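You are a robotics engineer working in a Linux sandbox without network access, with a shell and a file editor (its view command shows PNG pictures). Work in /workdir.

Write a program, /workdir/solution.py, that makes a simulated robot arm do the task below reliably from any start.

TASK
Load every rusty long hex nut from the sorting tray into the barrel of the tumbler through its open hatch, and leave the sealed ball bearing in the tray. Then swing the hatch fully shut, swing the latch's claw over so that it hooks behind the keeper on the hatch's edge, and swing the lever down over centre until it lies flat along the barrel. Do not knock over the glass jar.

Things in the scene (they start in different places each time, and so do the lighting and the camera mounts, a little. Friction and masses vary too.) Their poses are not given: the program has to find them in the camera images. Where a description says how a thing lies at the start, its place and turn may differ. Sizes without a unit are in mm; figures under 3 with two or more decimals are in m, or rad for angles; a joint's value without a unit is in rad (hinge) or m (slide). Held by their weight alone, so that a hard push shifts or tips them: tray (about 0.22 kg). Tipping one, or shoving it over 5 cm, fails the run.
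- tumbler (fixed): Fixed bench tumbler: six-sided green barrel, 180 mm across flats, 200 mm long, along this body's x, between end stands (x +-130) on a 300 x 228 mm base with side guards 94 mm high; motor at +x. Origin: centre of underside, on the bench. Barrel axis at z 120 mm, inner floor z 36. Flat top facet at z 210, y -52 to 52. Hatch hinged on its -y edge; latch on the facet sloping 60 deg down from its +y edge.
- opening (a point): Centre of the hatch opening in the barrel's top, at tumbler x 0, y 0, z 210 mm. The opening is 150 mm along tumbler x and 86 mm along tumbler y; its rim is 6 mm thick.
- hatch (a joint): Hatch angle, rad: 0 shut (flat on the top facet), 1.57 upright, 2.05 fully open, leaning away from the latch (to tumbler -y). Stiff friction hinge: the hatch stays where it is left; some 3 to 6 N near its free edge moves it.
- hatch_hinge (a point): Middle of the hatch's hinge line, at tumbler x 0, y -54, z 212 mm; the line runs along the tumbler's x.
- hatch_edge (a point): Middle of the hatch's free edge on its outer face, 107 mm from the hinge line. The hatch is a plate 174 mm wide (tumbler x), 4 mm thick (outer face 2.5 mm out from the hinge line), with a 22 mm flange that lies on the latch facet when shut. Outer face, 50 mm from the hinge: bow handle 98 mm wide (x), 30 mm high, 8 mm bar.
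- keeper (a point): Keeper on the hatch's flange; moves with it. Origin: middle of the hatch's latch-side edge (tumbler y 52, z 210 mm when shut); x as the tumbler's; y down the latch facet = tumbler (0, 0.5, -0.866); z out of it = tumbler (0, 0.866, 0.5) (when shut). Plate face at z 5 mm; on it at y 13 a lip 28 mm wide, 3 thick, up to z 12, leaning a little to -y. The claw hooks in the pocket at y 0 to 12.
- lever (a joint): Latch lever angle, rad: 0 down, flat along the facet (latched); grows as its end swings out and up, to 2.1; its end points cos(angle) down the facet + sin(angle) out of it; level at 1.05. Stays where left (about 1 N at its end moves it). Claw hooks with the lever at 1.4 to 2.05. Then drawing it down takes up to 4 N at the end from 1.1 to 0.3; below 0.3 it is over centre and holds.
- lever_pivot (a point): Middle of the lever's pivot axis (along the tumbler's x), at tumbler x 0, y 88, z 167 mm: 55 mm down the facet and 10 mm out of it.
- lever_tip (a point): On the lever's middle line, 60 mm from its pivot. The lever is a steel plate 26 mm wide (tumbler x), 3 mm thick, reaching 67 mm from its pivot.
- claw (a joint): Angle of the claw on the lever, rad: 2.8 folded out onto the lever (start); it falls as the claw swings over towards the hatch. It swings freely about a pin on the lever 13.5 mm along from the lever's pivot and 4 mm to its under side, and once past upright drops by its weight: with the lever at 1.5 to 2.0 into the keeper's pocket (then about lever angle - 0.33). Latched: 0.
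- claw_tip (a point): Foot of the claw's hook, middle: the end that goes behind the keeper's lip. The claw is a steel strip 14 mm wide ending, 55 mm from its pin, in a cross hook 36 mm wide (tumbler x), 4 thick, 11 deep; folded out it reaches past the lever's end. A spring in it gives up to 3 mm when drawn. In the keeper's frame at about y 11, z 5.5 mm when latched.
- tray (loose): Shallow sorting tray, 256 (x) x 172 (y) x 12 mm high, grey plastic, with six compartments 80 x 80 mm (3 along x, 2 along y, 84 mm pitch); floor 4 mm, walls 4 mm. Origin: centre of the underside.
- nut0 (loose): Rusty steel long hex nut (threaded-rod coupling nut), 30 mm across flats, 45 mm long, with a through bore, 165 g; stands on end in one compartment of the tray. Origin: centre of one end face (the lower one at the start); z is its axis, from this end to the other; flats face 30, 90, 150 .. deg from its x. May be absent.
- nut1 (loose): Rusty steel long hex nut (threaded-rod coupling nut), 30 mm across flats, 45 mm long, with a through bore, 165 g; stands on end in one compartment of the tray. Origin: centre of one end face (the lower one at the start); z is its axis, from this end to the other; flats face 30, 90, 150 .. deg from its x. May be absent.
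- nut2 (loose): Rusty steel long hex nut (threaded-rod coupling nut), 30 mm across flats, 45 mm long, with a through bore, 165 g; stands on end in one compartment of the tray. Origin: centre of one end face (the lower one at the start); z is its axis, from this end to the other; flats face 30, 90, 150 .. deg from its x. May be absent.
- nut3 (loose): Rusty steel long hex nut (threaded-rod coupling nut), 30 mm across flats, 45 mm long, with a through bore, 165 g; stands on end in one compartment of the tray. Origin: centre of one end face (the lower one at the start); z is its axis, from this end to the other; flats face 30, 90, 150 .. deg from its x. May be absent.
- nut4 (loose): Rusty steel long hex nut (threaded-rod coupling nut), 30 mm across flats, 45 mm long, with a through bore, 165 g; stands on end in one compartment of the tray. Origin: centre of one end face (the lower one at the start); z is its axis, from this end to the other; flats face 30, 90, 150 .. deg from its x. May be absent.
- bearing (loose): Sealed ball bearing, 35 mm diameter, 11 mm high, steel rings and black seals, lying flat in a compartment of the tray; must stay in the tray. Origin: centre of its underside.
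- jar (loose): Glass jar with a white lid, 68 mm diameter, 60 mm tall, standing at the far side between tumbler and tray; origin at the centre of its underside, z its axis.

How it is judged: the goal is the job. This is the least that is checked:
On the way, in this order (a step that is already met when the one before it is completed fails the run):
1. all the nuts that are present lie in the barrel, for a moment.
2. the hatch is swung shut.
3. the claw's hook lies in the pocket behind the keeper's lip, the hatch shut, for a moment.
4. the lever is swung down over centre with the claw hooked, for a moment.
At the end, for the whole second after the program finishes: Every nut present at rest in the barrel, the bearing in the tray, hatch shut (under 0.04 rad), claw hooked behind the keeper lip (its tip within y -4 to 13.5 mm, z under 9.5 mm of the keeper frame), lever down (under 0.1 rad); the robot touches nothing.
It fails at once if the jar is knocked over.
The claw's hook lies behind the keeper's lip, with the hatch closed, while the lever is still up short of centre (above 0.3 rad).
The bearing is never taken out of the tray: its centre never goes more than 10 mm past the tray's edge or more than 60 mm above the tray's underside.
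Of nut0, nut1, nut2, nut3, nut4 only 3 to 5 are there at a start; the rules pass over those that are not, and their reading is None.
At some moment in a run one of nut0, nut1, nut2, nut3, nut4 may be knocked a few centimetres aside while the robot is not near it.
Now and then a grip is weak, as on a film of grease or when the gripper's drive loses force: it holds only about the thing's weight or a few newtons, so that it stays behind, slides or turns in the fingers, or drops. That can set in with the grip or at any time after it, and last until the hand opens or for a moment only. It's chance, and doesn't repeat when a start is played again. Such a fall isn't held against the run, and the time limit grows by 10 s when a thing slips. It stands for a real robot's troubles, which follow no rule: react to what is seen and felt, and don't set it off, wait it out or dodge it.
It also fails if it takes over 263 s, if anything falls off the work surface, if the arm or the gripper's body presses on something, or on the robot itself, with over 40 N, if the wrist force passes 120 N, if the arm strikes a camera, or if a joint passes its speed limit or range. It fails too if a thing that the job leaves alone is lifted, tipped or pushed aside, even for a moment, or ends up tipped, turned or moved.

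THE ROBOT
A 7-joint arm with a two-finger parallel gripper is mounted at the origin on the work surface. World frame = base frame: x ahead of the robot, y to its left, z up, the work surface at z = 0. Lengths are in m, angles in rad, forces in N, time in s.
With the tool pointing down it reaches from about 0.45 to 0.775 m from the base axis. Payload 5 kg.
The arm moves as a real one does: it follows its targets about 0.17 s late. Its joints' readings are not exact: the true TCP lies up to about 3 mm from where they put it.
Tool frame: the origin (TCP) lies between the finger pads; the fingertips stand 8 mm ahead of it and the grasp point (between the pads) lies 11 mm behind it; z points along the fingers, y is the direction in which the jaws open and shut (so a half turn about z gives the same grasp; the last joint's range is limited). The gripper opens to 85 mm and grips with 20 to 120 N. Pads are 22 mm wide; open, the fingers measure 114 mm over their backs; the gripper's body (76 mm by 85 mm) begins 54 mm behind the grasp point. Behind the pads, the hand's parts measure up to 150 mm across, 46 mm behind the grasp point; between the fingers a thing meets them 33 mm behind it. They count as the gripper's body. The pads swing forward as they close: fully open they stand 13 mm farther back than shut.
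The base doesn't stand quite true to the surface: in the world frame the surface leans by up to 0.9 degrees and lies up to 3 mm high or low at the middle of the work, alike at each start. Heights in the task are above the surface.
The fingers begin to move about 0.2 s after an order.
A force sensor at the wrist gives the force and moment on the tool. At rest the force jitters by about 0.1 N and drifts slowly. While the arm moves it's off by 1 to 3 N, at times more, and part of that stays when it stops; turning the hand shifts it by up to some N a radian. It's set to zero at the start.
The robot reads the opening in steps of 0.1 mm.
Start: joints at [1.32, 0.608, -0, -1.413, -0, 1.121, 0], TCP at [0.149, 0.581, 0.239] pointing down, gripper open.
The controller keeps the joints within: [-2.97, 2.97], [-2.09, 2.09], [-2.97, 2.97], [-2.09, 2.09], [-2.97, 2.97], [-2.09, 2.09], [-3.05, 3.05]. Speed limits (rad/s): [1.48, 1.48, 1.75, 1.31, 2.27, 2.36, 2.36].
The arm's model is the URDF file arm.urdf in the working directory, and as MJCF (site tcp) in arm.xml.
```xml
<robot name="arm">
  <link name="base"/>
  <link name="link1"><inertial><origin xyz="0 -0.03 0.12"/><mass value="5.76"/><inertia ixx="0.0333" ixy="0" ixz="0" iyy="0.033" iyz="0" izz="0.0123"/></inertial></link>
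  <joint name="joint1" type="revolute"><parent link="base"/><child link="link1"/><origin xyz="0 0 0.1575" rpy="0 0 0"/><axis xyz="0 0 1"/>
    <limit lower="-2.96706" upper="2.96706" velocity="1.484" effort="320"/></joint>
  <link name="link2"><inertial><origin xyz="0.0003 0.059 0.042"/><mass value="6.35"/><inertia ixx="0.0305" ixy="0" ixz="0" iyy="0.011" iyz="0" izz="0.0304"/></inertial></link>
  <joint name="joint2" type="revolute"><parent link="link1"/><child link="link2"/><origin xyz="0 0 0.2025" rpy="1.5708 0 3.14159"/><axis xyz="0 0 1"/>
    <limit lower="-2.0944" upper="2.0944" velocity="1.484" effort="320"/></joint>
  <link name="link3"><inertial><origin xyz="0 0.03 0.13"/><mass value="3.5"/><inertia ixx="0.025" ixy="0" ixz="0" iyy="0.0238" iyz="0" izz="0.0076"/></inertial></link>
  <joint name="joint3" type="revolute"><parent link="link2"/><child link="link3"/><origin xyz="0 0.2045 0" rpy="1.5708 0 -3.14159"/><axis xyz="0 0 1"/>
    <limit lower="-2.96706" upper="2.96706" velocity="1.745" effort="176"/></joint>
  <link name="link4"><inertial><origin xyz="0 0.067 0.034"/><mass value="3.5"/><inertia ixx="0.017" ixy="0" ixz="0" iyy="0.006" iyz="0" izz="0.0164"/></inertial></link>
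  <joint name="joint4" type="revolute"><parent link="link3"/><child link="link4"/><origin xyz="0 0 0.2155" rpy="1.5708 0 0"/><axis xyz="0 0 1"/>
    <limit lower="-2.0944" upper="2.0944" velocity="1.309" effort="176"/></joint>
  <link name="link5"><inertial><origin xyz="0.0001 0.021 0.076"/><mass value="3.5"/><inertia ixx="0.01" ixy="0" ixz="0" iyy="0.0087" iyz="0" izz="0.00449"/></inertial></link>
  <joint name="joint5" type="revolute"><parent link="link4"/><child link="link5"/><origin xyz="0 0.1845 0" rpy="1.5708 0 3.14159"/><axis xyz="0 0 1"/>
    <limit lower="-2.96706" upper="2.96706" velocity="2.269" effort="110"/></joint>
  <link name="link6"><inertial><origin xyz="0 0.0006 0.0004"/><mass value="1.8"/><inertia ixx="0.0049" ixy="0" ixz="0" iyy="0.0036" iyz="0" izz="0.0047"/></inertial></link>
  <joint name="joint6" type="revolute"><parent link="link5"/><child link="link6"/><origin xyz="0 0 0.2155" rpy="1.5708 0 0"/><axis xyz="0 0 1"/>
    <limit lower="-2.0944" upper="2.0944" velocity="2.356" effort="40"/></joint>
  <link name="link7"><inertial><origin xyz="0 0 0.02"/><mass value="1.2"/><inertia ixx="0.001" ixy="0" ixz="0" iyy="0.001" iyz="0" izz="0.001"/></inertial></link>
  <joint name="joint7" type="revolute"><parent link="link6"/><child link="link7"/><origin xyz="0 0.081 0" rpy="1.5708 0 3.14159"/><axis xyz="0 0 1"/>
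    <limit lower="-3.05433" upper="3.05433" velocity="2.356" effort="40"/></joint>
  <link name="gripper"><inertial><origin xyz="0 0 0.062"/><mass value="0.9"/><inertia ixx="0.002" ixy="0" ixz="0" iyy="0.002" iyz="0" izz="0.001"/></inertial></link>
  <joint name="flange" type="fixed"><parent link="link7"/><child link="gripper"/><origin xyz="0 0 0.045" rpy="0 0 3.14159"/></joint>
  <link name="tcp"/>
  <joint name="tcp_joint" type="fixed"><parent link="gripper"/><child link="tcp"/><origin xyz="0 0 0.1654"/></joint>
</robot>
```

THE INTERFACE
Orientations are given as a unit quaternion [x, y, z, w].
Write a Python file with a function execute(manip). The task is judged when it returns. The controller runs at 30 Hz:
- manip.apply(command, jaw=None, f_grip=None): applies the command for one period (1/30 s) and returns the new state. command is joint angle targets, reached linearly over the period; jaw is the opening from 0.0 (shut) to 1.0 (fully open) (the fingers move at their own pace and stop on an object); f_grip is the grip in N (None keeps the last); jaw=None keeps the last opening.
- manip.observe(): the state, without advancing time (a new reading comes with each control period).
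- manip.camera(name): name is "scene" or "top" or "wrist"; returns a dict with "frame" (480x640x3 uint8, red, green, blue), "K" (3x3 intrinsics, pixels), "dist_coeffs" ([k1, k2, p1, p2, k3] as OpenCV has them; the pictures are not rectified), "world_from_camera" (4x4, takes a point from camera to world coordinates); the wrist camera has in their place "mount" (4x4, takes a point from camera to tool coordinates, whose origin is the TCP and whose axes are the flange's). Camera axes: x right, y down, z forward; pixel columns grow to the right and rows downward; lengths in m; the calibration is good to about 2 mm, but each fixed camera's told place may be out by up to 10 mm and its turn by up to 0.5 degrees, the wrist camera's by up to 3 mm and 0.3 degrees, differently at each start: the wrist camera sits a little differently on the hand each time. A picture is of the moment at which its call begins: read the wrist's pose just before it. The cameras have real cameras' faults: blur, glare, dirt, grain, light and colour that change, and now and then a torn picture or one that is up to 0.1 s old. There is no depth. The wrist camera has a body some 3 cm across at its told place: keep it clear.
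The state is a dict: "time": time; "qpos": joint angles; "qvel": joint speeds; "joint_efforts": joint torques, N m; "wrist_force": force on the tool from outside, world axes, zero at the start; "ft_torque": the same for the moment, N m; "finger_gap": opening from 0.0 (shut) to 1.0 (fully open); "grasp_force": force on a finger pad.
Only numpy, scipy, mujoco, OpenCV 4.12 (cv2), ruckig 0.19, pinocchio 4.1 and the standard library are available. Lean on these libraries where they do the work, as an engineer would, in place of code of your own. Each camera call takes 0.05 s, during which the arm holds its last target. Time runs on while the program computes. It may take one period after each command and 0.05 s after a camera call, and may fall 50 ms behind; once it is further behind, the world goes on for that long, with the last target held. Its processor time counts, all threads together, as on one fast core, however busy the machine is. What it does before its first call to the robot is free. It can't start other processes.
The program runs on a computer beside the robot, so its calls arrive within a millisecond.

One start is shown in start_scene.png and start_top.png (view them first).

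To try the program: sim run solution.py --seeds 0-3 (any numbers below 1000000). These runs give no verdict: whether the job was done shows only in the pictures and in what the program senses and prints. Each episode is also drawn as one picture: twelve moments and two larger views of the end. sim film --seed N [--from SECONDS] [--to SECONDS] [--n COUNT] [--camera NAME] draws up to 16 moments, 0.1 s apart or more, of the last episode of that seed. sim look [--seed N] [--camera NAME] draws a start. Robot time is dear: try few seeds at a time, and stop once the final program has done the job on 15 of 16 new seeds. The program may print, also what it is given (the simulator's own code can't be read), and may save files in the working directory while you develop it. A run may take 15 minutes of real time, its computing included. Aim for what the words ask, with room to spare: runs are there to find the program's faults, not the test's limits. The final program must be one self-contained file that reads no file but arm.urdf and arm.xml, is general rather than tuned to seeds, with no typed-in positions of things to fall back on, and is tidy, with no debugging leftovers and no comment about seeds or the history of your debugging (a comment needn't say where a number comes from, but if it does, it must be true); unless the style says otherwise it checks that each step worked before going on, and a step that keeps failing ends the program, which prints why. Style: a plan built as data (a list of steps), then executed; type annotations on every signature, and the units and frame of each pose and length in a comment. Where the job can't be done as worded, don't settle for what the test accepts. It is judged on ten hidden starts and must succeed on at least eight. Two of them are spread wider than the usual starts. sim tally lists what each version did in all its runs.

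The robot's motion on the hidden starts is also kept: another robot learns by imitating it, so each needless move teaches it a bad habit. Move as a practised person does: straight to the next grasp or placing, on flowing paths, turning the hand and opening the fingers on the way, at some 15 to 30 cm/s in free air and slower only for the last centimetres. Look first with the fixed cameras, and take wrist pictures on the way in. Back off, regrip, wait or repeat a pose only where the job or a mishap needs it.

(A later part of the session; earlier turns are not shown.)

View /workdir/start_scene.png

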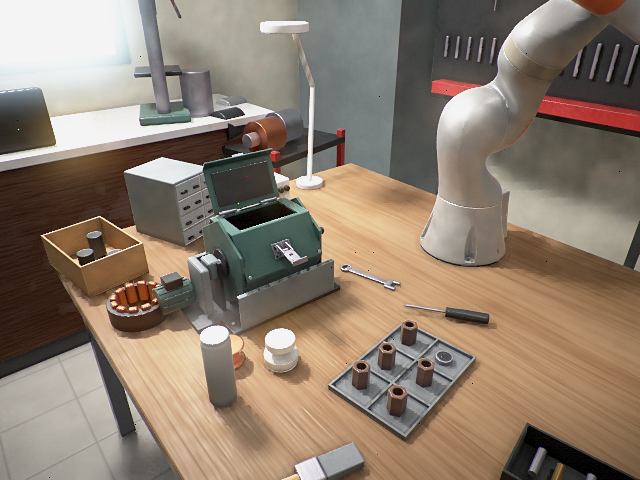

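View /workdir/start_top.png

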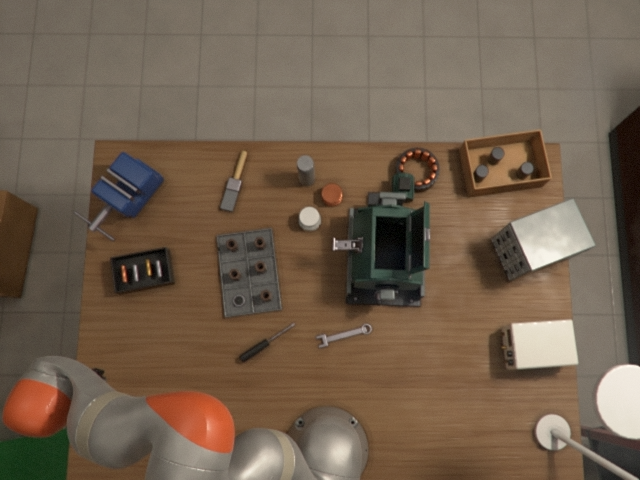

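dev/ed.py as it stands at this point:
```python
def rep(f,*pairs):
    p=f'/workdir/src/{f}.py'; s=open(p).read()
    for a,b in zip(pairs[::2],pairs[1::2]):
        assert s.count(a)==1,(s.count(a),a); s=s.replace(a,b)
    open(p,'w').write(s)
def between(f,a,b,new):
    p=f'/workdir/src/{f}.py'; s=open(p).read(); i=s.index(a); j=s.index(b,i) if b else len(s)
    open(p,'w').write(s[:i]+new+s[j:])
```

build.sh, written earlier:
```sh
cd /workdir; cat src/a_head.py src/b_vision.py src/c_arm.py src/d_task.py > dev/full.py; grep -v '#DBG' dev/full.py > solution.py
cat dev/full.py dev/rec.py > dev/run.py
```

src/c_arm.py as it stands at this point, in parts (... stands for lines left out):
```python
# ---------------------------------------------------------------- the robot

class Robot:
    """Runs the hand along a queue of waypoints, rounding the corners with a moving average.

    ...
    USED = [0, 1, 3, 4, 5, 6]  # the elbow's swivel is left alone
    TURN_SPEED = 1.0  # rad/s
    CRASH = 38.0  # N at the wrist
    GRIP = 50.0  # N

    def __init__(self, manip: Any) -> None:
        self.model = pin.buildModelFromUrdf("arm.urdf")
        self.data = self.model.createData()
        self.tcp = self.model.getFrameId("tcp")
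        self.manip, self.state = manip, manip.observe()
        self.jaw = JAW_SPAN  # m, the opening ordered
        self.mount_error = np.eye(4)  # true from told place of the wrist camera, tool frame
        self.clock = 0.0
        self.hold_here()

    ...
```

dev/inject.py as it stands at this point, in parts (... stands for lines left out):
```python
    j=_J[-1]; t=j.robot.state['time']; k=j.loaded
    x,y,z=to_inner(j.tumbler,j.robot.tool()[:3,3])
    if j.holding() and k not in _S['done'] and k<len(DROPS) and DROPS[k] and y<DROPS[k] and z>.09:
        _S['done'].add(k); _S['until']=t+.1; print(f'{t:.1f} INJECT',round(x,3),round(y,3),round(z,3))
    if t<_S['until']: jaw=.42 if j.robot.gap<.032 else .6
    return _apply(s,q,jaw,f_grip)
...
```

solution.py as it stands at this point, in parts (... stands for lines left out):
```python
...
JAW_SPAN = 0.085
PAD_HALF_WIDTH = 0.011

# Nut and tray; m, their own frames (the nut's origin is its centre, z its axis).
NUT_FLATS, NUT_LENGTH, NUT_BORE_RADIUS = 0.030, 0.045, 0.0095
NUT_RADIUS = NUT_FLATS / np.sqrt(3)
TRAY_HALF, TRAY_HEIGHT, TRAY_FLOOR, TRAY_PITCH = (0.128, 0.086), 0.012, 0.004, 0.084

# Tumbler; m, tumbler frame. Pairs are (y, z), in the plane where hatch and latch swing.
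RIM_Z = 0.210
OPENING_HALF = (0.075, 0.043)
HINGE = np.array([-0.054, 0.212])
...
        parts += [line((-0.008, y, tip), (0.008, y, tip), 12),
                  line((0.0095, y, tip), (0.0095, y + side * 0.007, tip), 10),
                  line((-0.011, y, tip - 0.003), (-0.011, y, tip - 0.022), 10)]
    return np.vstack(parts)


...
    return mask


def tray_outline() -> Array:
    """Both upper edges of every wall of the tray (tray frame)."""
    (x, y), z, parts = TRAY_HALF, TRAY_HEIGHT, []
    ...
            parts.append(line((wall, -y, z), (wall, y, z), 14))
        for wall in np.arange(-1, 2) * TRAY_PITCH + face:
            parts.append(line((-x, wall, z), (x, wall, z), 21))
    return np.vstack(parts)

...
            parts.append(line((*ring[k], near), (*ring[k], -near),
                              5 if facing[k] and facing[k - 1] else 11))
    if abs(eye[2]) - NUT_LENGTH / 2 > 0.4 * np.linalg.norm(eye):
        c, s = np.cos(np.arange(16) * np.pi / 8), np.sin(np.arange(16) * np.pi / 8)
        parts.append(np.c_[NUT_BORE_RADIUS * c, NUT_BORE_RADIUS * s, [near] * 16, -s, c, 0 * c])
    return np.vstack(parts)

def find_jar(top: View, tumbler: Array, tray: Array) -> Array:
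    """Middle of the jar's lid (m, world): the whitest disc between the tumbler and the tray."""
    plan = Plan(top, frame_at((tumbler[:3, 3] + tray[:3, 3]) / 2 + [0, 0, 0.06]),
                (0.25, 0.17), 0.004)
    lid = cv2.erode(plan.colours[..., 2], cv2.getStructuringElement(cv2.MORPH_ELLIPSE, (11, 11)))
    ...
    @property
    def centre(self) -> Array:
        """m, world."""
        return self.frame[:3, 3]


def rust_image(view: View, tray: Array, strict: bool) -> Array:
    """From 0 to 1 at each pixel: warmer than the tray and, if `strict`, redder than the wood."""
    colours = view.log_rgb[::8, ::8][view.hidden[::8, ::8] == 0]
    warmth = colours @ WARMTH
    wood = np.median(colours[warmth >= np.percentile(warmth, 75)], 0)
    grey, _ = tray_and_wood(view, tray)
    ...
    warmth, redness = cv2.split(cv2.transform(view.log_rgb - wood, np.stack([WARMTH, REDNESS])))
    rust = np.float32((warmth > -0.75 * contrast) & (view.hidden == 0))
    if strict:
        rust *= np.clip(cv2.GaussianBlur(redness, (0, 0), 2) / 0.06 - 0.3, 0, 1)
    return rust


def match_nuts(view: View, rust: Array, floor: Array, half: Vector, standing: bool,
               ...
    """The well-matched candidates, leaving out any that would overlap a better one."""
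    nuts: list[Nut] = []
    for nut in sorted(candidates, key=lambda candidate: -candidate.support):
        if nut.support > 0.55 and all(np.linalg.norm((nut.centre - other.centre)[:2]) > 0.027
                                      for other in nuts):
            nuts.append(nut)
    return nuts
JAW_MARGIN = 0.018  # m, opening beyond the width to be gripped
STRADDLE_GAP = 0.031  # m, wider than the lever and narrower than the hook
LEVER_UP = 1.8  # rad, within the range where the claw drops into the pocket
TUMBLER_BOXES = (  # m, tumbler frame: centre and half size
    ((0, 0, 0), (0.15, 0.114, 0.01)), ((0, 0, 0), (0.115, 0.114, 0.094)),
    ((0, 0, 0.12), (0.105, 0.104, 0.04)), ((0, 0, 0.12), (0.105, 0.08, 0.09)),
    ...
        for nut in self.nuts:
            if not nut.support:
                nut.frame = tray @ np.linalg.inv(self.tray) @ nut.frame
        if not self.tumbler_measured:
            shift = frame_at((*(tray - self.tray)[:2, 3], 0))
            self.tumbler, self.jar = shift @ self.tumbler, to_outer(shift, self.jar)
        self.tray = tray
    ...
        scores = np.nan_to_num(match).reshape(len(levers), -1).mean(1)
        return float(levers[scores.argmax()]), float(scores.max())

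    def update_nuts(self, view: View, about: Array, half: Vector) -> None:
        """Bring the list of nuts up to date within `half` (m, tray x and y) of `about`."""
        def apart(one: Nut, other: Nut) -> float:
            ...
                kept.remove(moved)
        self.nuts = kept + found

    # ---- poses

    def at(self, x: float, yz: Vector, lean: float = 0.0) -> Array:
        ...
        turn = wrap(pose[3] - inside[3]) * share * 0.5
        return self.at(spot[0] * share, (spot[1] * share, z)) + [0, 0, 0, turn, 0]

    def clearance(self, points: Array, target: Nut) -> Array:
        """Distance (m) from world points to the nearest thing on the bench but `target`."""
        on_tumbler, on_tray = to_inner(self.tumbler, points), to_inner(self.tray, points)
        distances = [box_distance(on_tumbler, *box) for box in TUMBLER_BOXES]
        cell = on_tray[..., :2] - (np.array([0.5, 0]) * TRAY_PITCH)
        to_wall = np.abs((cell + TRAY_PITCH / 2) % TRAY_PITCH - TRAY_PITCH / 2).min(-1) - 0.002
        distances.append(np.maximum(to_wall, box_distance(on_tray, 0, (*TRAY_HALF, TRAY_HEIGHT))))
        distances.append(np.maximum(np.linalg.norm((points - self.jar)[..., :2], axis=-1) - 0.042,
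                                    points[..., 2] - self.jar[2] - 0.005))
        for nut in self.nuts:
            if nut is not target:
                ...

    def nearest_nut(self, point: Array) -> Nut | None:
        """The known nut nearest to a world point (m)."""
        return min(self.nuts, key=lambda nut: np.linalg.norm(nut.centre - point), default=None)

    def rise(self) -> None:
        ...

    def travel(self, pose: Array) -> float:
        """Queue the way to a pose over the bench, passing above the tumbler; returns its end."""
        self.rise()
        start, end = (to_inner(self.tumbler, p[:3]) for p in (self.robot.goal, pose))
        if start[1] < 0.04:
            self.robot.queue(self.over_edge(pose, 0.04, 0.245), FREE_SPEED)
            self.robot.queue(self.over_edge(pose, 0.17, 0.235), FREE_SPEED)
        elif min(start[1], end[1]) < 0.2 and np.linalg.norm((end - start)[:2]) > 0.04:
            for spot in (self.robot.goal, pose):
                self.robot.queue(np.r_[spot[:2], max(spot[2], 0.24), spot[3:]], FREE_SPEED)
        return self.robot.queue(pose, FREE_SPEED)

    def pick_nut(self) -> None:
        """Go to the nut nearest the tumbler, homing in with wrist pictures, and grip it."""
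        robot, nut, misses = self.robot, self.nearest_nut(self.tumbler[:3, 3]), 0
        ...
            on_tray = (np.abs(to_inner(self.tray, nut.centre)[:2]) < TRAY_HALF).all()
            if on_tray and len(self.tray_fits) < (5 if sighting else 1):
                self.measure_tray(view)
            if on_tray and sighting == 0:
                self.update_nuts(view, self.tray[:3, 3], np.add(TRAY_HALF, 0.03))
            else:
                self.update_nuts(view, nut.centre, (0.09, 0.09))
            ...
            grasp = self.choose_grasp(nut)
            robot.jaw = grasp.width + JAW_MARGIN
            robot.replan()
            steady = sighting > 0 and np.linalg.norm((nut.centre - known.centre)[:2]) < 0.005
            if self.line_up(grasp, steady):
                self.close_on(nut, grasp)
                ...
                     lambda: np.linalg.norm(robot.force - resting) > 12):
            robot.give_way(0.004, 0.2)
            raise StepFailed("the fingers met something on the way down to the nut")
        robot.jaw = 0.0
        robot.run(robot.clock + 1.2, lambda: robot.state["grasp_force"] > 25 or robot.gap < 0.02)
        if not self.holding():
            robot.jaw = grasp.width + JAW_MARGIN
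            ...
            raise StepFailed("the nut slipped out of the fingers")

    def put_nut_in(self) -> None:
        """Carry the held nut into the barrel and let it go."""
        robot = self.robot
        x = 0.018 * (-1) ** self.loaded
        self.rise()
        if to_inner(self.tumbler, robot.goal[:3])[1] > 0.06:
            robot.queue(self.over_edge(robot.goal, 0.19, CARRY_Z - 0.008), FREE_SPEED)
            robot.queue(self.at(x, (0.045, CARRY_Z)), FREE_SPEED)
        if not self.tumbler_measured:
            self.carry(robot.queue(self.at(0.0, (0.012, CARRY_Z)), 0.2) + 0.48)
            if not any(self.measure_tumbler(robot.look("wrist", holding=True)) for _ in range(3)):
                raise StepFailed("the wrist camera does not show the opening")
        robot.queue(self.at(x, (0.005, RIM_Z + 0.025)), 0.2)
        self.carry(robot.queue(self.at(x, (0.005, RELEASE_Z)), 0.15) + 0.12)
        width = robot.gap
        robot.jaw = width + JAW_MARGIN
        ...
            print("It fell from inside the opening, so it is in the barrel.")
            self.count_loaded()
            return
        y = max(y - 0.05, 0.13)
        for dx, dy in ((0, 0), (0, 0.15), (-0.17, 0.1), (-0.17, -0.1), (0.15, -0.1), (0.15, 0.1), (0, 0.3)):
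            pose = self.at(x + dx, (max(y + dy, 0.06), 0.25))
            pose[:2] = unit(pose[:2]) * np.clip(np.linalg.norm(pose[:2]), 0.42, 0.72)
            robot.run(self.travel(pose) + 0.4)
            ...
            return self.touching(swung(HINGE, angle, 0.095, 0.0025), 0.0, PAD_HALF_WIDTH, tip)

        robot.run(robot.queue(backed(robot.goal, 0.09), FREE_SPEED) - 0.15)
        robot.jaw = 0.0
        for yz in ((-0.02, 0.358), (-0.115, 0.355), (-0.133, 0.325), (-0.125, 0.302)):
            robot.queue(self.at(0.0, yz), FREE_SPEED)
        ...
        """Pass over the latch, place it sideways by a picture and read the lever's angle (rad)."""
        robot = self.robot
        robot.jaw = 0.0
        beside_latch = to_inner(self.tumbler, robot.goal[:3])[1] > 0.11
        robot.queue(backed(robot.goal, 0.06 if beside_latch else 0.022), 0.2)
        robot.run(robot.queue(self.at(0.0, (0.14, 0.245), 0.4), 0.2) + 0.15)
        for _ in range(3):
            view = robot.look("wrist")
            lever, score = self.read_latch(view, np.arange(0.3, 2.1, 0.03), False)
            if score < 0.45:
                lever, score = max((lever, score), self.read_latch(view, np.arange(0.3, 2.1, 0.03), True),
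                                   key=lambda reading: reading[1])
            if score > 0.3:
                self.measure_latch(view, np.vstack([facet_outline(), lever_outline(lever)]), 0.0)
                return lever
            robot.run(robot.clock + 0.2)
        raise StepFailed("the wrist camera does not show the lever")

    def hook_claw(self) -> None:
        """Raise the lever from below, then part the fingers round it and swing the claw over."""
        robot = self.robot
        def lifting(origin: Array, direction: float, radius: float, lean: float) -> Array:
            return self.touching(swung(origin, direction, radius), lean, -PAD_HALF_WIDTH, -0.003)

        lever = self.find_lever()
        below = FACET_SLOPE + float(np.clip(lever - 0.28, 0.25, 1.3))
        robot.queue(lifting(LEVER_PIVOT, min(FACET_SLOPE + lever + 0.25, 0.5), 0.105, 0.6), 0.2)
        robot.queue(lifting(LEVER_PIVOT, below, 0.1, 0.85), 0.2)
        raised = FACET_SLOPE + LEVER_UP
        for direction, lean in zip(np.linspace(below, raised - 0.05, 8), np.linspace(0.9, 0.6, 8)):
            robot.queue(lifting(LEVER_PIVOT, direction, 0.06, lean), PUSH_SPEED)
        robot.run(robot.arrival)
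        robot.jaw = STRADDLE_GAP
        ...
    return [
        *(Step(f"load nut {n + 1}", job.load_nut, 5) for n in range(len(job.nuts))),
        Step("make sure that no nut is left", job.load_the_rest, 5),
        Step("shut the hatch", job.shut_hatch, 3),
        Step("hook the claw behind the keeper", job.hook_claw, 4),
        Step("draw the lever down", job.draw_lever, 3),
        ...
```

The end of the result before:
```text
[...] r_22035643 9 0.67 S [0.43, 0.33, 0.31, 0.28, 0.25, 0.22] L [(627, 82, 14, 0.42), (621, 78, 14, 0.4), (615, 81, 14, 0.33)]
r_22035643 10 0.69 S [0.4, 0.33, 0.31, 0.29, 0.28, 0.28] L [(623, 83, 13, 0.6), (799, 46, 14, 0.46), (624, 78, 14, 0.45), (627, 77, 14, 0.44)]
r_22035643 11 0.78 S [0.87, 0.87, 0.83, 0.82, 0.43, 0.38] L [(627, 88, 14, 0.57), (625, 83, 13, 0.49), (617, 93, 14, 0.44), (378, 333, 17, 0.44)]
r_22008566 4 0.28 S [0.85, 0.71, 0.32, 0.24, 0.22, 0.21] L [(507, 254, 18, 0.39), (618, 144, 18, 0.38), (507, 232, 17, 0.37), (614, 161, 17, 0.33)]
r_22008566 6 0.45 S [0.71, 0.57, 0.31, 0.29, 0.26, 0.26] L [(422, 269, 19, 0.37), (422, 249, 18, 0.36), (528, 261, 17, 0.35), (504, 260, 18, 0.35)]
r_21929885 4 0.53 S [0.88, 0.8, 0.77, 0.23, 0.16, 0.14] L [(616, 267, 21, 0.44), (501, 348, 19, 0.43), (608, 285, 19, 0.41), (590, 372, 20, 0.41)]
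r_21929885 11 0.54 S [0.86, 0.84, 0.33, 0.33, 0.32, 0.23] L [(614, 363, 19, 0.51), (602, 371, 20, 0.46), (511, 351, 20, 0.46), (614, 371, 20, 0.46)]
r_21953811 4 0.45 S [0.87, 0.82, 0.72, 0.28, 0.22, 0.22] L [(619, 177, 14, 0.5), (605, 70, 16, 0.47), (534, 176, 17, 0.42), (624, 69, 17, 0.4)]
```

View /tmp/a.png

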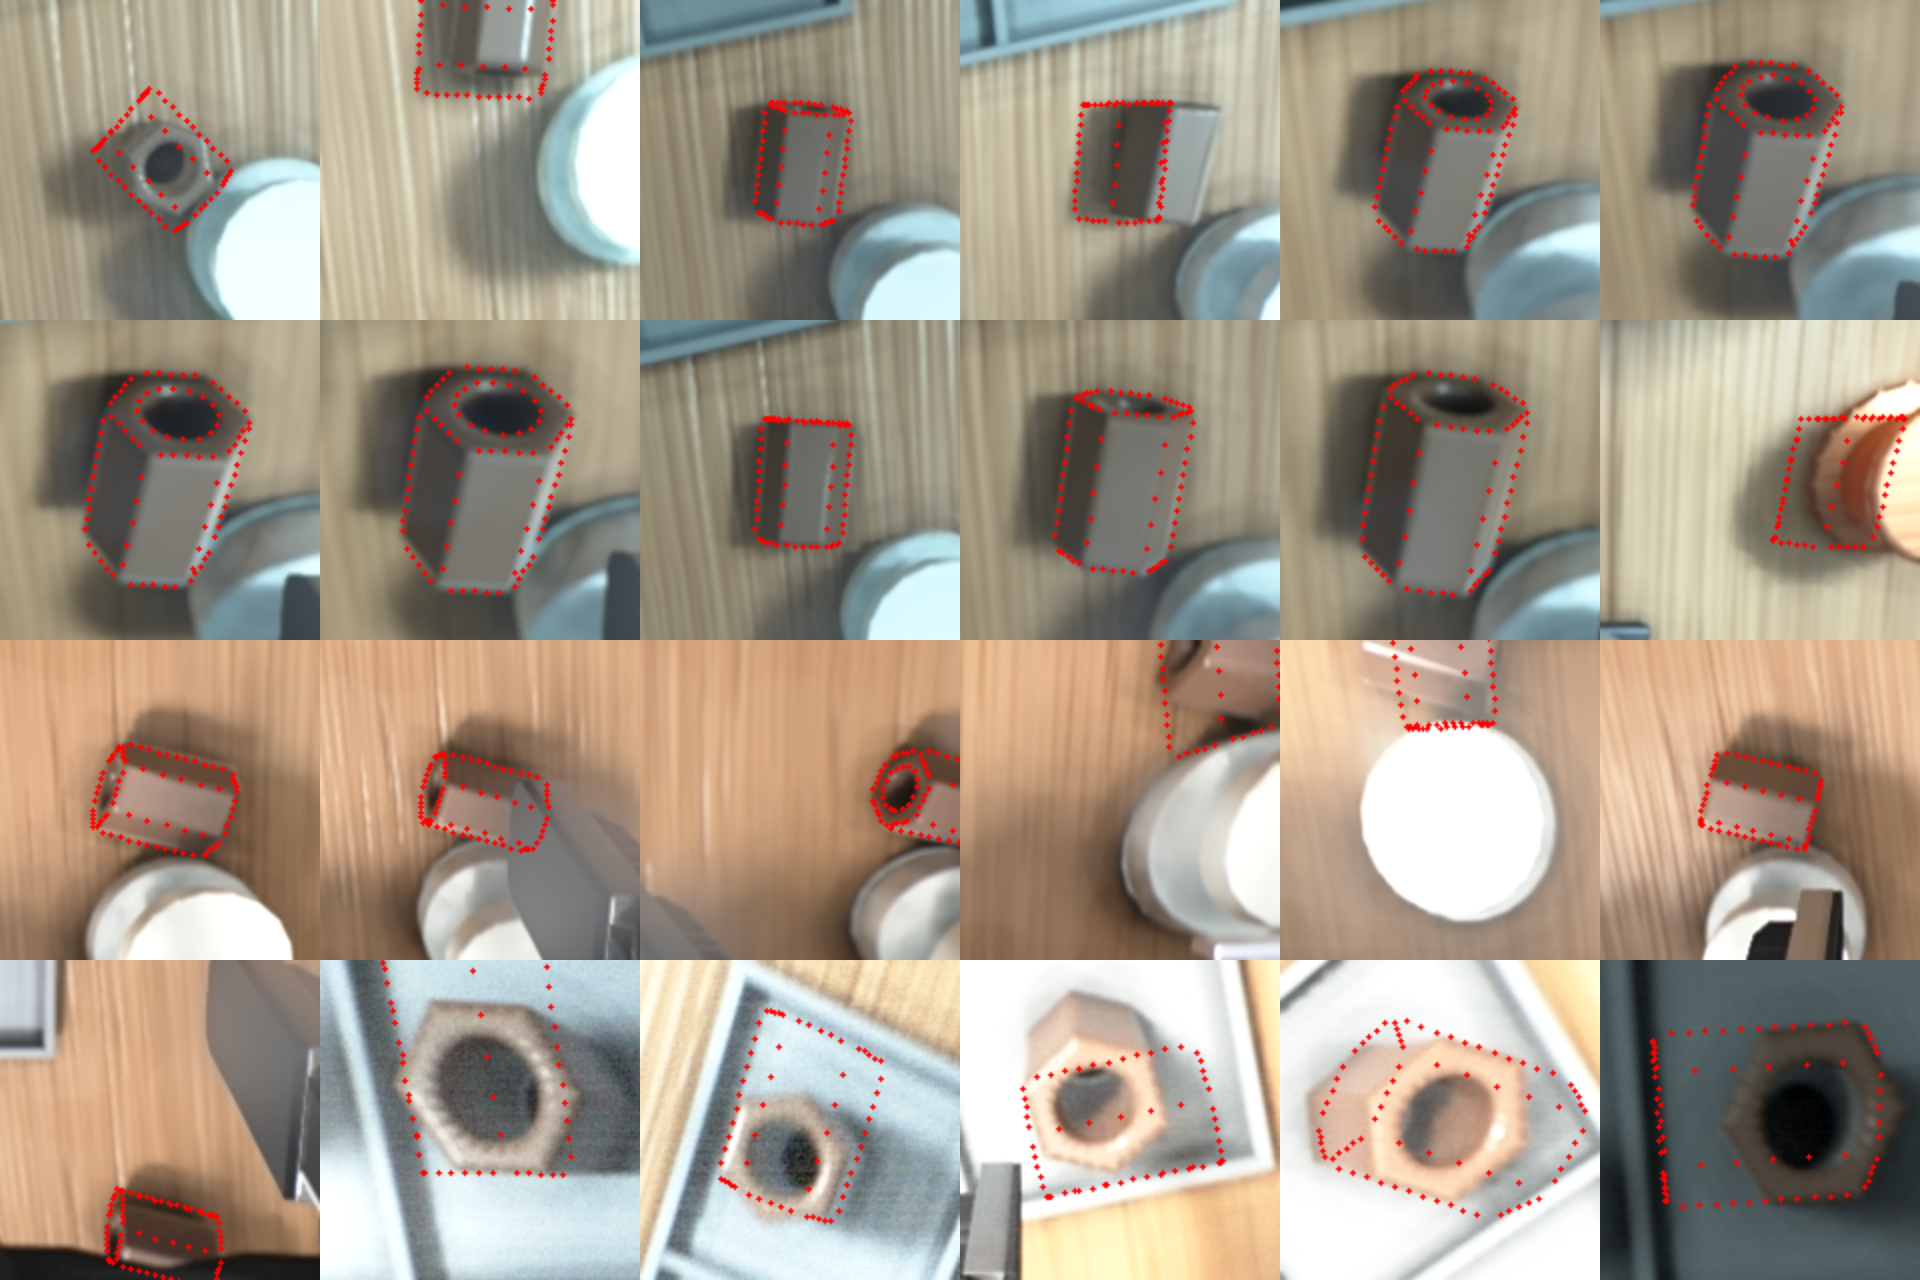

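```bash
cd /workdir; python - <<'E'
import sys,re; sys.path.insert(0,'dev')
from ed import *
rep('b_vision','''        rust *= np.clip(cv2.GaussianBlur(redness, (0, 0), 2) / 0.06 - 0.3, 0, 1)
''','''        rust *= np.clip(cv2.GaussianBlur(redness, (0, 0), 2) / 0.06 - 0.3, 0, 1)
        rust *= warmth < 0.3  # copper and orange paint are warmer still
''','if nut.support > 0.55 and','if nut.support > (0.55 if nut.standing else 0.5) and','''def tray_outline()''','''def circle(radius: float, z: float, count: int) -> Array:
    """Edges round the z axis (m)."""
    turns = np.linspace(0, 2 * np.pi, count, endpoint=False)
    c, s = np.cos(turns), np.sin(turns)
    return np.c_[radius * c, radius * s, np.full(count, z), -s, c, np.zeros(count)]


def tray_outline()''')
between('b_vision','        c, s = np.cos(np.arange(16)','    return np.vstack(parts)','        parts.append(circle(NUT_BORE_RADIUS, near, 16))\n')
rep('b_vision','[0, 0, 0.06]','[0, 0, JAR_HEIGHT]')
rep('a_head','''
# Tumbler; m''','''JAR_RADIUS, JAR_HEIGHT, LID_RADIUS = 0.034, 0.060, 0.030

# Tumbler; m''','# Nut and tray;','# Nut, tray and jar;')
rep('c_arm','    GRIP = 50.0  # N\n','','''the opening ordered
''','''the opening ordered
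        self.grip = FIRM_GRIP  # N
''','''class Robot:''','''FIRM_GRIP, LIGHT_GRIP = 50.0, 20.0  # N


class Robot:''')
p='src/c_arm.py';s=open(p).read().replace('self.GRIP','self.grip');open(p,'w').write(s)
between('d_task','    def update_nuts','    # ---- poses','''    def measure_jar(self, view: View) -> None:
        """Place the jar by a wrist picture, if that shows its lid."""
        rim = circle(LID_RADIUS, 0.0, 48)
        lid = locate(view, rim, frame_at(self.jar), 0.0, (LID_RADIUS,) * 2, [0.01, 0.01, 0.001] + [1e-3] * 3)
        print("jar", 1000 * (lid[:3, 3] - self.jar), view.support(placed(lid, rim)))  #DBG
        if view.support(placed(lid, rim)) > 0.6:
            self.jar = lid[:3, 3]

    def update_nuts(self, view: View, about: Array, half: Vector) -> None:
        """Bring the list of nuts up to date within `half` (m, tray x and y) of `about` (world)."""
        def unmatched(nuts: Sequence[Nut], others: Sequence[Nut]) -> list[Nut]:
            return [nut for nut in nuts if all(nut.distance(other.centre) > 0.02 for other in others)]

        def should_show(nut: Nut) -> bool:
            top = nut.centre + box_corners((-0.012, 0.012), (-0.012, 0.012), (0.015,))
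            return nut.distance(self.robot.goal[:3]) < 0.11 and view.sample(top[None])[1].all()

        candidates = find_nuts(view, self.tray, about, half, True)
        gone = [nut for nut in unmatched(self.nuts, distinct(candidates)) if should_show(nut)]
        if self.missing:
            candidates += find_nuts(view, self.tray, about, half, False)
        elif gone:
            candidates += find_nuts(view, self.tray, gone[0].centre, (0.09, 0.09), False)
        found = distinct([nut for nut in candidates if self.tumbler_distance(nut.centre) > 0.008])
        kept, new = unmatched(self.nuts, found), unmatched(found, self.nuts)
        nuts = [nut for nut in found if nut not in new]
        for nut in new:  # a missing one, one that was knocked aside, or one not counted so far
            moved = min(kept, key=lambda other: nut.distance(other.centre), default=None)
            if len(kept) + len(nuts) < self.outside:
                nuts.append(nut)
            elif moved and nut.distance(moved.centre) < 0.09:
                kept.remove(moved)
                nuts.append(nut)
            elif nut.support > 0.7:
                nuts.append(nut)
        self.nuts = kept + nuts
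        print(f"{self.robot.state['time']:.1f} nuts", [(*(1000 * n.centre).round().astype(int).tolist(), 'LS'[n.standing], round(n.support, 2)) for n in nuts], len(kept))  #DBG

''')
rep('b_vision','''        return self.frame[:3, 3]

''','''        return self.frame[:3, 3]

    def distance(self, point: Array) -> float:
        """Level distance (m) from its centre to a world point."""
        return float(np.linalg.norm((self.centre - point)[:2]))

''','''all(np.linalg.norm((nut.centre - other.centre)[:2]) > 0.027
                                      for other in nuts)''','''all(
                nut.distance(other.centre) > 0.028 for other in nuts)''')
rep('d_task','''    def clearance(self''','''    def tumbler_distance(self, points: Array) -> Array:
        """Signed distance (m) from world points to the tumbler."""
        return np.min([box_distance(to_inner(self.tumbler, points), *box) for box in TUMBLER_BOXES], 0)

    def clearance(self''','''        on_tumbler, on_tray = to_inner(self.tumbler, points), to_inner(self.tray, points)
        distances = [box_distance(on_tumbler, *box) for box in TUMBLER_BOXES]
''','''        on_tray, distances = to_inner(self.tray, points), [self.tumbler_distance(points)]
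''','''np.linalg.norm((points - self.jar)[..., :2], axis=-1) - 0.042,
                                    points[..., 2] - self.jar[2] - 0.005))''','''np.linalg.norm((points - self.jar)[..., :2], axis=-1) - JAR_RADIUS,
                                    points[..., 2] - self.jar[2]) - 0.003)''','np.linalg.norm(nut.centre - point), default','nut.distance(point), default','np.linalg.norm((nut.centre - known.centre)[:2])','nut.distance(known.centre)',
'''            if on_tray and sighting == 0:
''','''            if nut.distance(self.jar) < 0.1:
                self.measure_jar(view)
            if on_tray and sighting == 0:
''','y = max(y - 0.05, 0.13)','y = max(y - 0.03, 0.2)','((0, 0), (0, 0.15), (-0.17, 0.1), (-0.17, -0.1), (0.15, -0.1), (0.15, 0.1), (0, 0.3))','SEARCH_SPOTS','max(y + dy, 0.06)','max(y + dy, 0.08)','''TUMBLER_BOXES = (''','''LEVER_LOW = 0.68  # rad, below which a finger no longer fits under the lever's end
SEARCH_SPOTS = (  # m, tumbler x and y, from where a nut fell
    (0, 0), (0, -0.12), (0, 0.15), (-0.17, 0.1), (-0.17, -0.12), (0.15, -0.12), (0.15, 0.1), (0, 0.3))
TUMBLER_BOXES = (''')
between('d_task','        x = 0.018 * (-1)','        if not self.tumbler_measured:\n            self.carry','''        self.rise()
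        across, y, _ = to_inner(self.tumbler, robot.goal[:3])
        side = np.copysign(1.0, across)
        x = side * (0.022, 0.004)[self.loaded % 2]
        if y > 0.06:  # beside the latch, where a falling nut does no harm
            turn = wrap(robot.goal[3] - self.at(0.0, (0, 0))[3])
            share = min(0.19 / y, 1.0)
            robot.queue(self.at(side * max(abs(across) * share, 0.045), (y * share, CARRY_Z - 0.008))
                        + [0, 0, 0, turn * share * 0.5, 0], FREE_SPEED)
            robot.queue(self.at(side * 0.036, (0.05, CARRY_Z)), FREE_SPEED)
''')
rep('d_task','self.at(0.0, (0.012, CARRY_Z))','self.at(x, (0.012, CARRY_Z))','''        """Carry the held nut into the barrel and let it go."""
        robot = self.robot
''','''        """Carry the held nut into the barrel and let it go."""
        robot = self.robot
''','''        lever = self.find_lever()
''','''        lever = self.find_lever()
        if lever < LEVER_LOW:
            self.pull_lever_out(lever)
            lever = self.find_lever()
        if lever < LEVER_LOW:
            raise StepFailed("the lever stays too low to get a finger under it")
''','float(np.clip(lever - 0.28, 0.25, 1.3))','min(lever - 0.28, 1.3)','''    def hook_claw''','''    def pull_lever_out(self, lever: float) -> None:
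        """Pinch a lever that lies low (rad) by its sides and raise it to about level."""
        robot = self.robot

        def pinching(angle: float) -> Array:
            return self.touching(swung(LEVER_PIVOT, FACET_SLOPE + angle, 0.043, 0.001),
                                 0.85 - 0.6 * angle, 0.0, fingertip(STRADDLE_GAP) - 0.005)

        robot.jaw, robot.grip = 0.048, LIGHT_GRIP
        robot.queue(backed(pinching(lever), 0.045), 0.2)
        robot.run(robot.queue(pinching(lever), 0.06) + 0.25)
        robot.jaw = 0.0
        robot.run(robot.clock + 0.6, lambda: robot.state["grasp_force"] > LIGHT_GRIP / 2)
        for angle in np.linspace(lever, 1.0, 7):
            robot.queue(pinching(angle), 0.06)
        robot.run(robot.arrival + 0.1)
        robot.jaw, robot.grip = 0.048, FIRM_GRIP
        robot.run(robot.clock + 1.0, lambda: robot.gap > 0.04)
        robot.run(robot.queue(backed(robot.goal, 0.04), 0.15) + 0.1)

    def hook_claw''','''        beside_latch = to_inner(self.tumbler, robot.goal[:3])[1] > 0.11
        robot.queue(backed(robot.goal, 0.06 if beside_latch else 0.022), 0.2)
''','''        low = to_inner(self.tumbler, robot.goal[:3])[2] < RIM_Z
        robot.queue(backed(robot.goal, 0.06 if low else 0.022), 0.2)
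''')
between('d_task','            lever, score = self.read_latch(view, np.arange(0.3','            if score > 0.3','''            lever, score = self.read_latch(view, np.arange(0, 2.1, 0.03), False)
            if score < 0.45:
                lever, score = max((lever, score), self.read_latch(view, np.arange(1.0, 2.1, 0.03), True),
                                   key=lambda reading: reading[1])
''')
rep('d_task','''        robot.jaw = 0.0
        robot.queue(pressing(start''','''        robot.jaw = 0.0
        robot.queue(pressing(start''')
E
cat > dev/inject.py <<'E'

import os
DROPS=eval(open('/workdir/dev/drops.txt').read())
_apply=_Rec.apply; _S=dict(n=0,until=0,done=set())
def _ap(s,q,jaw=None,f_grip=None):
    j=_J[-1]; t=j.robot.state['time']; k=j.loaded
    x,y,z=to_inner(j.tumbler,j.robot.tool()[:3,3])
    if j.outside and j.holding() and k not in _S['done'] and k<len(DROPS) and DROPS[k] and (y<DROPS[k] and z>.09 if DROPS[k]>0 else z>-DROPS[k]):
        _S['done'].add(k); _S['until']=t+.1; print(f'{t:.1f} INJECT',round(x,3),round(y,3),round(z,3))
    if t<_S['until']: jaw=.42 if j.robot.gap<.032 else .6
    return _apply(s,q,jaw,f_grip)
_Rec.apply=_ap
E
cat > dev/lowlever.py <<'E'

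def build_plan(job):
    def prep():
        r=job.robot; job.tumbler_measured=False; job.nuts=[]; job.outside=0
        r.queue(job.at(0,(.3,.262)),.27); r.run(r.queue(job.at(0,(.012,.262)),.27)+.6); job.measure_tumbler(r.look('wrist')); r.queue(job.at(0,(.005,.24)),.2)
    def knock():
        r=job.robot; l=job.find_lever()
        for a in np.linspace(l+.5,.1,8):
            r.queue(job.touching(swung(LEVER_PIVOT,FACET_SLOPE+a,.05,.008+.011*abs(np.sin(FACET_SLOPE+a+.4))),.4,0,.008),.1)
        r.run(r.arrival+.5)
    return [Step('prep',prep,1),Step("shut the hatch", job.shut_hatch, 3),Step('knock',knock,1),Step("hook", job.hook_claw, 2),Step("draw", job.draw_lever, 2),Step("withdraw", job.withdraw, 2)]
E
echo 'cat dev/run.py dev/lowlever.py > dev/run_low.py' >> dev/build.sh; sh dev/build.sh; echo '[-0.04,0.2,-0.06,0.15,0.11]' > dev/drops.txt; (sim run dev/run_low.py --seeds 9 ; sim run dev/run_drop.py --seeds 8-9) | grep -v ' grip \|^    tray'
```

```text
seed 9: ran (23.57 s)
  peaks (forces smoothed over 0.04 s; joint_speed as a share of its limit): {'wrist_N': 28.47, 'joint_speed': 0.49}
  printed:
    tumbler [-10.56   -1.171  -2.131] [ 0.001 -0.003  1.   ] [ 0.562 -0.175 -0.002] 0.7136210203170776
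    7.5 press [-4.352  1.579 19.733] [  0.121  29.69  222.696]
    latch [ 0.606  0.454 -0.003] 0.6448948383331299
    lever False 0.54 0.6551635
    latch [ 0.258  4.579 -0.006] 0.4217274785041809
    lever False 0.03 0.52928954
    latch [ 0.115  1.491 -0.006] 0.42119163274765015
    lever False 1.08 0.54999346
    latch [-0.286  1.069 -0.012] 0.6307780146598816
    lever True 1.7200000000000002 0.43885553
    lever False 1.7400000000000002 0.28099522
    20.8 press [-3.364  8.605  9.387] [  0.086 122.512 129.01 ]
    flat -0.026788473746303998
    final 0.5845484733581543 0.13331887125968933 0.7524722218513489
    Done: 0 nuts loaded, hatch shut, latch fastened.
    r_22077293
seed 9 drawn, picture: /workdir/pics/film_30_9.png
1 run
seed 8: ran (74.51 s, 1.49 s of it while the program computed)
  peaks (forces smoothed over 0.04 s; joint_speed as a share of its limit): {'wrist_N': 23.98, 'joint_speed': 0.49}
  printed:
    2.5 nuts [(541, 230, 24, 'S', 0.86), (457, 243, 24, 'S', 0.85), (389, 337, 24, 'S', 0.78), (551, 312, 24, 'S', 0.75), (465, 327, 24, 'S', 0.72)] 0
    2.8 nuts [(457, 243, 25, 'S', 0.87), (550, 315, 26, 'S', 0.87), (541, 230, 25, 'S', 0.86), (464, 328, 24, 'S', 0.8)] 1
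    4.4 INJECT -0.045 0.375 0.042
    load nut 1: the nut slipped out of the fingers
    5.5 nuts [(457, 243, 25, 'S', 0.81), (616, 214, 13, 'L', 0.76)] 3
    7.5 nuts [(616, 215, 12, 'L', 0.8)] 4
    7.9 nuts [(616, 215, 12, 'L', 0.8)] 4
    tumbler [-1.916  0.616 -2.488] [-0. -0.  1.] [ 0.542 -0.147 -0.002] 0.8192753195762634
    12.8 loaded
    14.9 nuts [(550, 317, 25, 'S', 0.76), (458, 244, 25, 'S', 0.73), (464, 330, 25, 'S', 0.71)] 1
    15.2 nuts [(465, 328, 25, 'S', 0.88), (458, 243, 25, 'S', 0.86), (388, 338, 25, 'S', 0.8), (550, 315, 25, 'S', 0.68)] 0
    18.0 INJECT -0.067 0.197 0.242
    load nut 2: the nut slipped out of the fingers
    19.6 nuts [] 3
    20.7 nuts [] 3
    22.4 nuts [(550, 316, 25, 'S', 0.77), (464, 330, 25, 'S', 0.74), (635, 263, 21, 'S', 0.75)] 1
    23.4 nuts [(549, 315, 25, 'S', 0.79), (634, 262, 21, 'S', 0.68)] 2
    23.8 nuts [(549, 315, 25, 'S', 0.83), (634, 262, 21, 'S', 0.81)] 2
    28.0 loaded
    30.2 nuts [(387, 356, 25, 'S', 0.78), (550, 314, 25, 'S', 0.74), (464, 328, 25, 'S', 0.73)] 0
    30.6 nuts [(465, 328, 25, 'S', 0.87), (551, 314, 25, 'S', 0.86)] 1
    32.3 INJECT -0.045 0.459 0.06
    load nut 3: the nut slipped out of the fingers
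    33.5 nuts [(388, 356, 25, 'S', 0.87), (464, 329, 25, 'S', 0.77), (551, 223, 17, 'L', 0.81)] 0
    34.6 nuts [(551, 222, 17, 'L', 0.75)] 2
    34.9 nuts [(550, 228, 17, 'L', 0.66)] 2
    35.1 nuts [(552, 221, 16, 'L', 0.81)] 2
    35.3 nuts [(552, 221, 17, 'L', 0.82)] 2
    39.3 loaded
    41.7 nuts [(465, 329, 25, 'S', 0.76), (388, 355, 25, 'S', 0.72)] 0
    42.0 nuts [(466, 328, 25, 'S', 0.87), (388, 355, 24, 'S', 0.83)] 0
    45.3 INJECT -0.047 0.146 0.256
    load nut 4: the nut slipped out of the fingers
    46.9 nuts [(431, 192, 13, 'L', 0.7)] 1
    48.3 nuts [(432, 188, 13, 'L', 0.68)] 1
    48.6 nuts [(431, 187, 13, 'L', 0.69)] 1
    52.6 loaded
    55.1 nuts [(386, 364, 25, 'S', 0.76)] 0
    55.5 nuts [(389, 354, 25, 'S', 0.89)] 0
    55.9 nuts [(389, 354, 25, 'S', 0.92)] 0
    59.7 INJECT -0.055 0.109 0.259
    60.6 loaded
    64.2 press [-1.693  0.479 14.354] [  0.072  29.722 223.317]
    latch [-0.396  1.402  0.001] 0.798344612121582
    lever False 0.69 0.7780985
    latch [ 0.005  2.078 -0.007] 0.7028594017028809
    lever True 1.7600000000000002 0.65337855
    lever False 1.7400000000000002 0.36004132
    71.8 press [0.033 7.191 8.987] [  0.068 123.178 129.466]
    flat -0.011278834196691734
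    final 0.47435325384140015 0.17787787318229675 0.9686392545700073
    Done: 5 nuts loaded, hatch shut, latch fastened.
    r_22117224
seed 9: ran (100.11 s, 3.71 s of it while the program computed)
  peaks (forces smoothed over 0.04 s; joint_speed as a share of its limit): {'wrist_N': 13.04, 'joint_speed': 0.59}
  printed:
    2.3 nuts [(554, 239, 25, 'S', 0.87), (544, 322, 25, 'S', 0.78), (479, 227, 25, 'S', 0.72), (462, 307, 25, 'S', 0.71)] 1
    2.7 nuts [(555, 238, 26, 'S', 0.88), (543, 322, 25, 'S', 0.86), (460, 307, 25, 'S', 0.81), (479, 226, 26, 'S', 0.81)] 1
    4.3 INJECT -0.033 0.408 0.043
    load nut 1: the nut slipped out of the fingers
    5.5 nuts [(555, 239, 25, 'S', 0.83), (476, 210, 26, 'S', 0.76)] 3
    6.5 nuts [(542, 323, 25, 'S', 0.9), (554, 238, 25, 'S', 0.81), (461, 308, 25, 'S', 0.77), (476, 209, 25, 'S', 0.73)] 1
    6.9 nuts [(555, 238, 25, 'S', 0.79), (477, 209, 26, 'S', 0.78)] 3
    tumbler [ 5.458  0.382 -2.004] [-0.001 -0.002  1.   ] [ 0.563 -0.175 -0.002] 0.8171965479850769
    11.5 loaded
    13.7 nuts [(543, 326, 25, 'S', 0.84), (636, 328, 25, 'S', 0.83), (554, 239, 25, 'S', 0.75), (461, 308, 25, 'S', 0.73)] 0
    14.0 nuts [(461, 306, 25, 'S', 0.86), (554, 237, 26, 'S', 0.81), (543, 323, 26, 'S', 0.81), (635, 327, 25, 'S', 0.8)] 0
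    16.8 INJECT 0.045 0.199 0.243
    load nut 2: the nut slipped out of the fingers
    18.4 nuts [(410, -40, 21, 'S', 0.63)] 3
    19.8 nuts [] 4
    20.0 nuts [] 4
    20.2 nuts [] 4
    load nut 2: the nut is no longer where it was
    21.3 nuts [] 3
    22.3 nuts [] 3
    23.8 nuts [] 3
    24.3 nuts [] 3
    26.1 nuts [] 3
    27.6 nuts [] 3
    28.9 nuts [(695, 187, 14, 'L', 0.72)] 3
    30.2 nuts [(695, 185, 15, 'L', 0.69)] 3
    30.5 nuts [(695, 185, 16, 'L', 0.77)] 3
    34.6 loaded
    37.0 nuts [(460, 309, 25, 'S', 0.69), (542, 324, 25, 'S', 0.67)] 1
    37.3 nuts [(544, 323, 26, 'S', 0.86), (461, 307, 26, 'S', 0.81)] 1
    39.0 INJECT -0.045 0.49 0.06
    load nut 3: the nut slipped out of the fingers
    40.2 nuts [(635, 330, 25, 'S', 0.86), (523, 343, 25, 'S', 0.81), (481, 214, 18, 'L', 0.79)] 1
    41.3 nuts [(482, 214, 17, 'L', 0.81)] 3
    41.6 nuts [(482, 214, 17, 'L', 0.79)] 3
    45.8 loaded
    48.2 nuts [(522, 342, 25, 'S', 0.64)] 2
    48.4 nuts [(523, 341, 25, 'S', 0.72)] 2
    48.6 nuts [(523, 341, 25, 'S', 0.77)] 2
    load nut 4: the nut is no longer where it was
    49.8 nuts [(522, 341, 25, 'S', 0.87), (634, 327, 25, 'S', 0.77)] 0
    50.2 nuts [(635, 326, 25, 'S', 0.86)] 1
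    53.5 INJECT 0.047 0.144 0.256
    load nut 4: the nut slipped out of the fingers
    55.1 nuts [(412, -41, 21, 'S', 0.61)] 1
    56.7 nuts [] 2
    56.9 nuts [] 2
    57.1 nuts [] 2
    load nut 4: the nut is no longer where it was
    58.4 nuts [(585, 65, 14, 'L', 0.64)] 1
    59.9 nuts [(586, 63, 13, 'L', 0.68)] 1
    60.2 nuts [(586, 63, 12, 'L', 0.67)] 1
    64.1 loaded
    66.5 nuts [(522, 342, 25, 'S', 0.78)] 0
    66.9 nuts [(523, 340, 25, 'S', 0.86)] 0
    70.4 INJECT 0.04 0.106 0.259
    load nut 5: the nut slipped out of the fingers
    72.2 nuts [(412, -41, 21, 'S', 0.63)] 0
    73.8 nuts [] 1
    74.0 nuts [] 1
    74.2 nuts [] 1
    load nut 5: the nut is no longer where it was
    75.5 nuts [] 0
    76.5 nuts [] 0
    78.1 nuts [] 0
    78.6 nuts [] 0
    80.4 nuts [] 0
    81.8 nuts [] 0
    83.2 nuts [] 0
    84.6 nuts [] 0
    load nut 5: a nut is nowhere to be seen
    86.3 nuts [(395, -40, 21, 'S', 0.56)] 0
    87.3 nuts [] 1
    87.6 nuts [] 1
    87.8 nuts [] 1
    load nut 5: the nut is no longer where it was
    88.9 nuts [] 0
    90.0 nuts [] 0
    91.6 nuts [] 0
    92.1 nuts [] 0
    94.1 nuts [(391, -66, 22, 'S', 0.55)] 0
    96.2 nuts [(404, -41, 21, 'S', 0.56)] 0
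    98.2 nuts [] 1
    98.5 nuts [] 1
    98.7 nuts [] 1
    load nut 5: the nut is no longer where it was
    Stopped: could not load nut 5 in 5 tries.
    r_22130325
seed 8 drawn, picture: /workdir/pics/film_32_8.png
seed 9 drawn, picture: /workdir/pics/film_32_9.png
2 run
```

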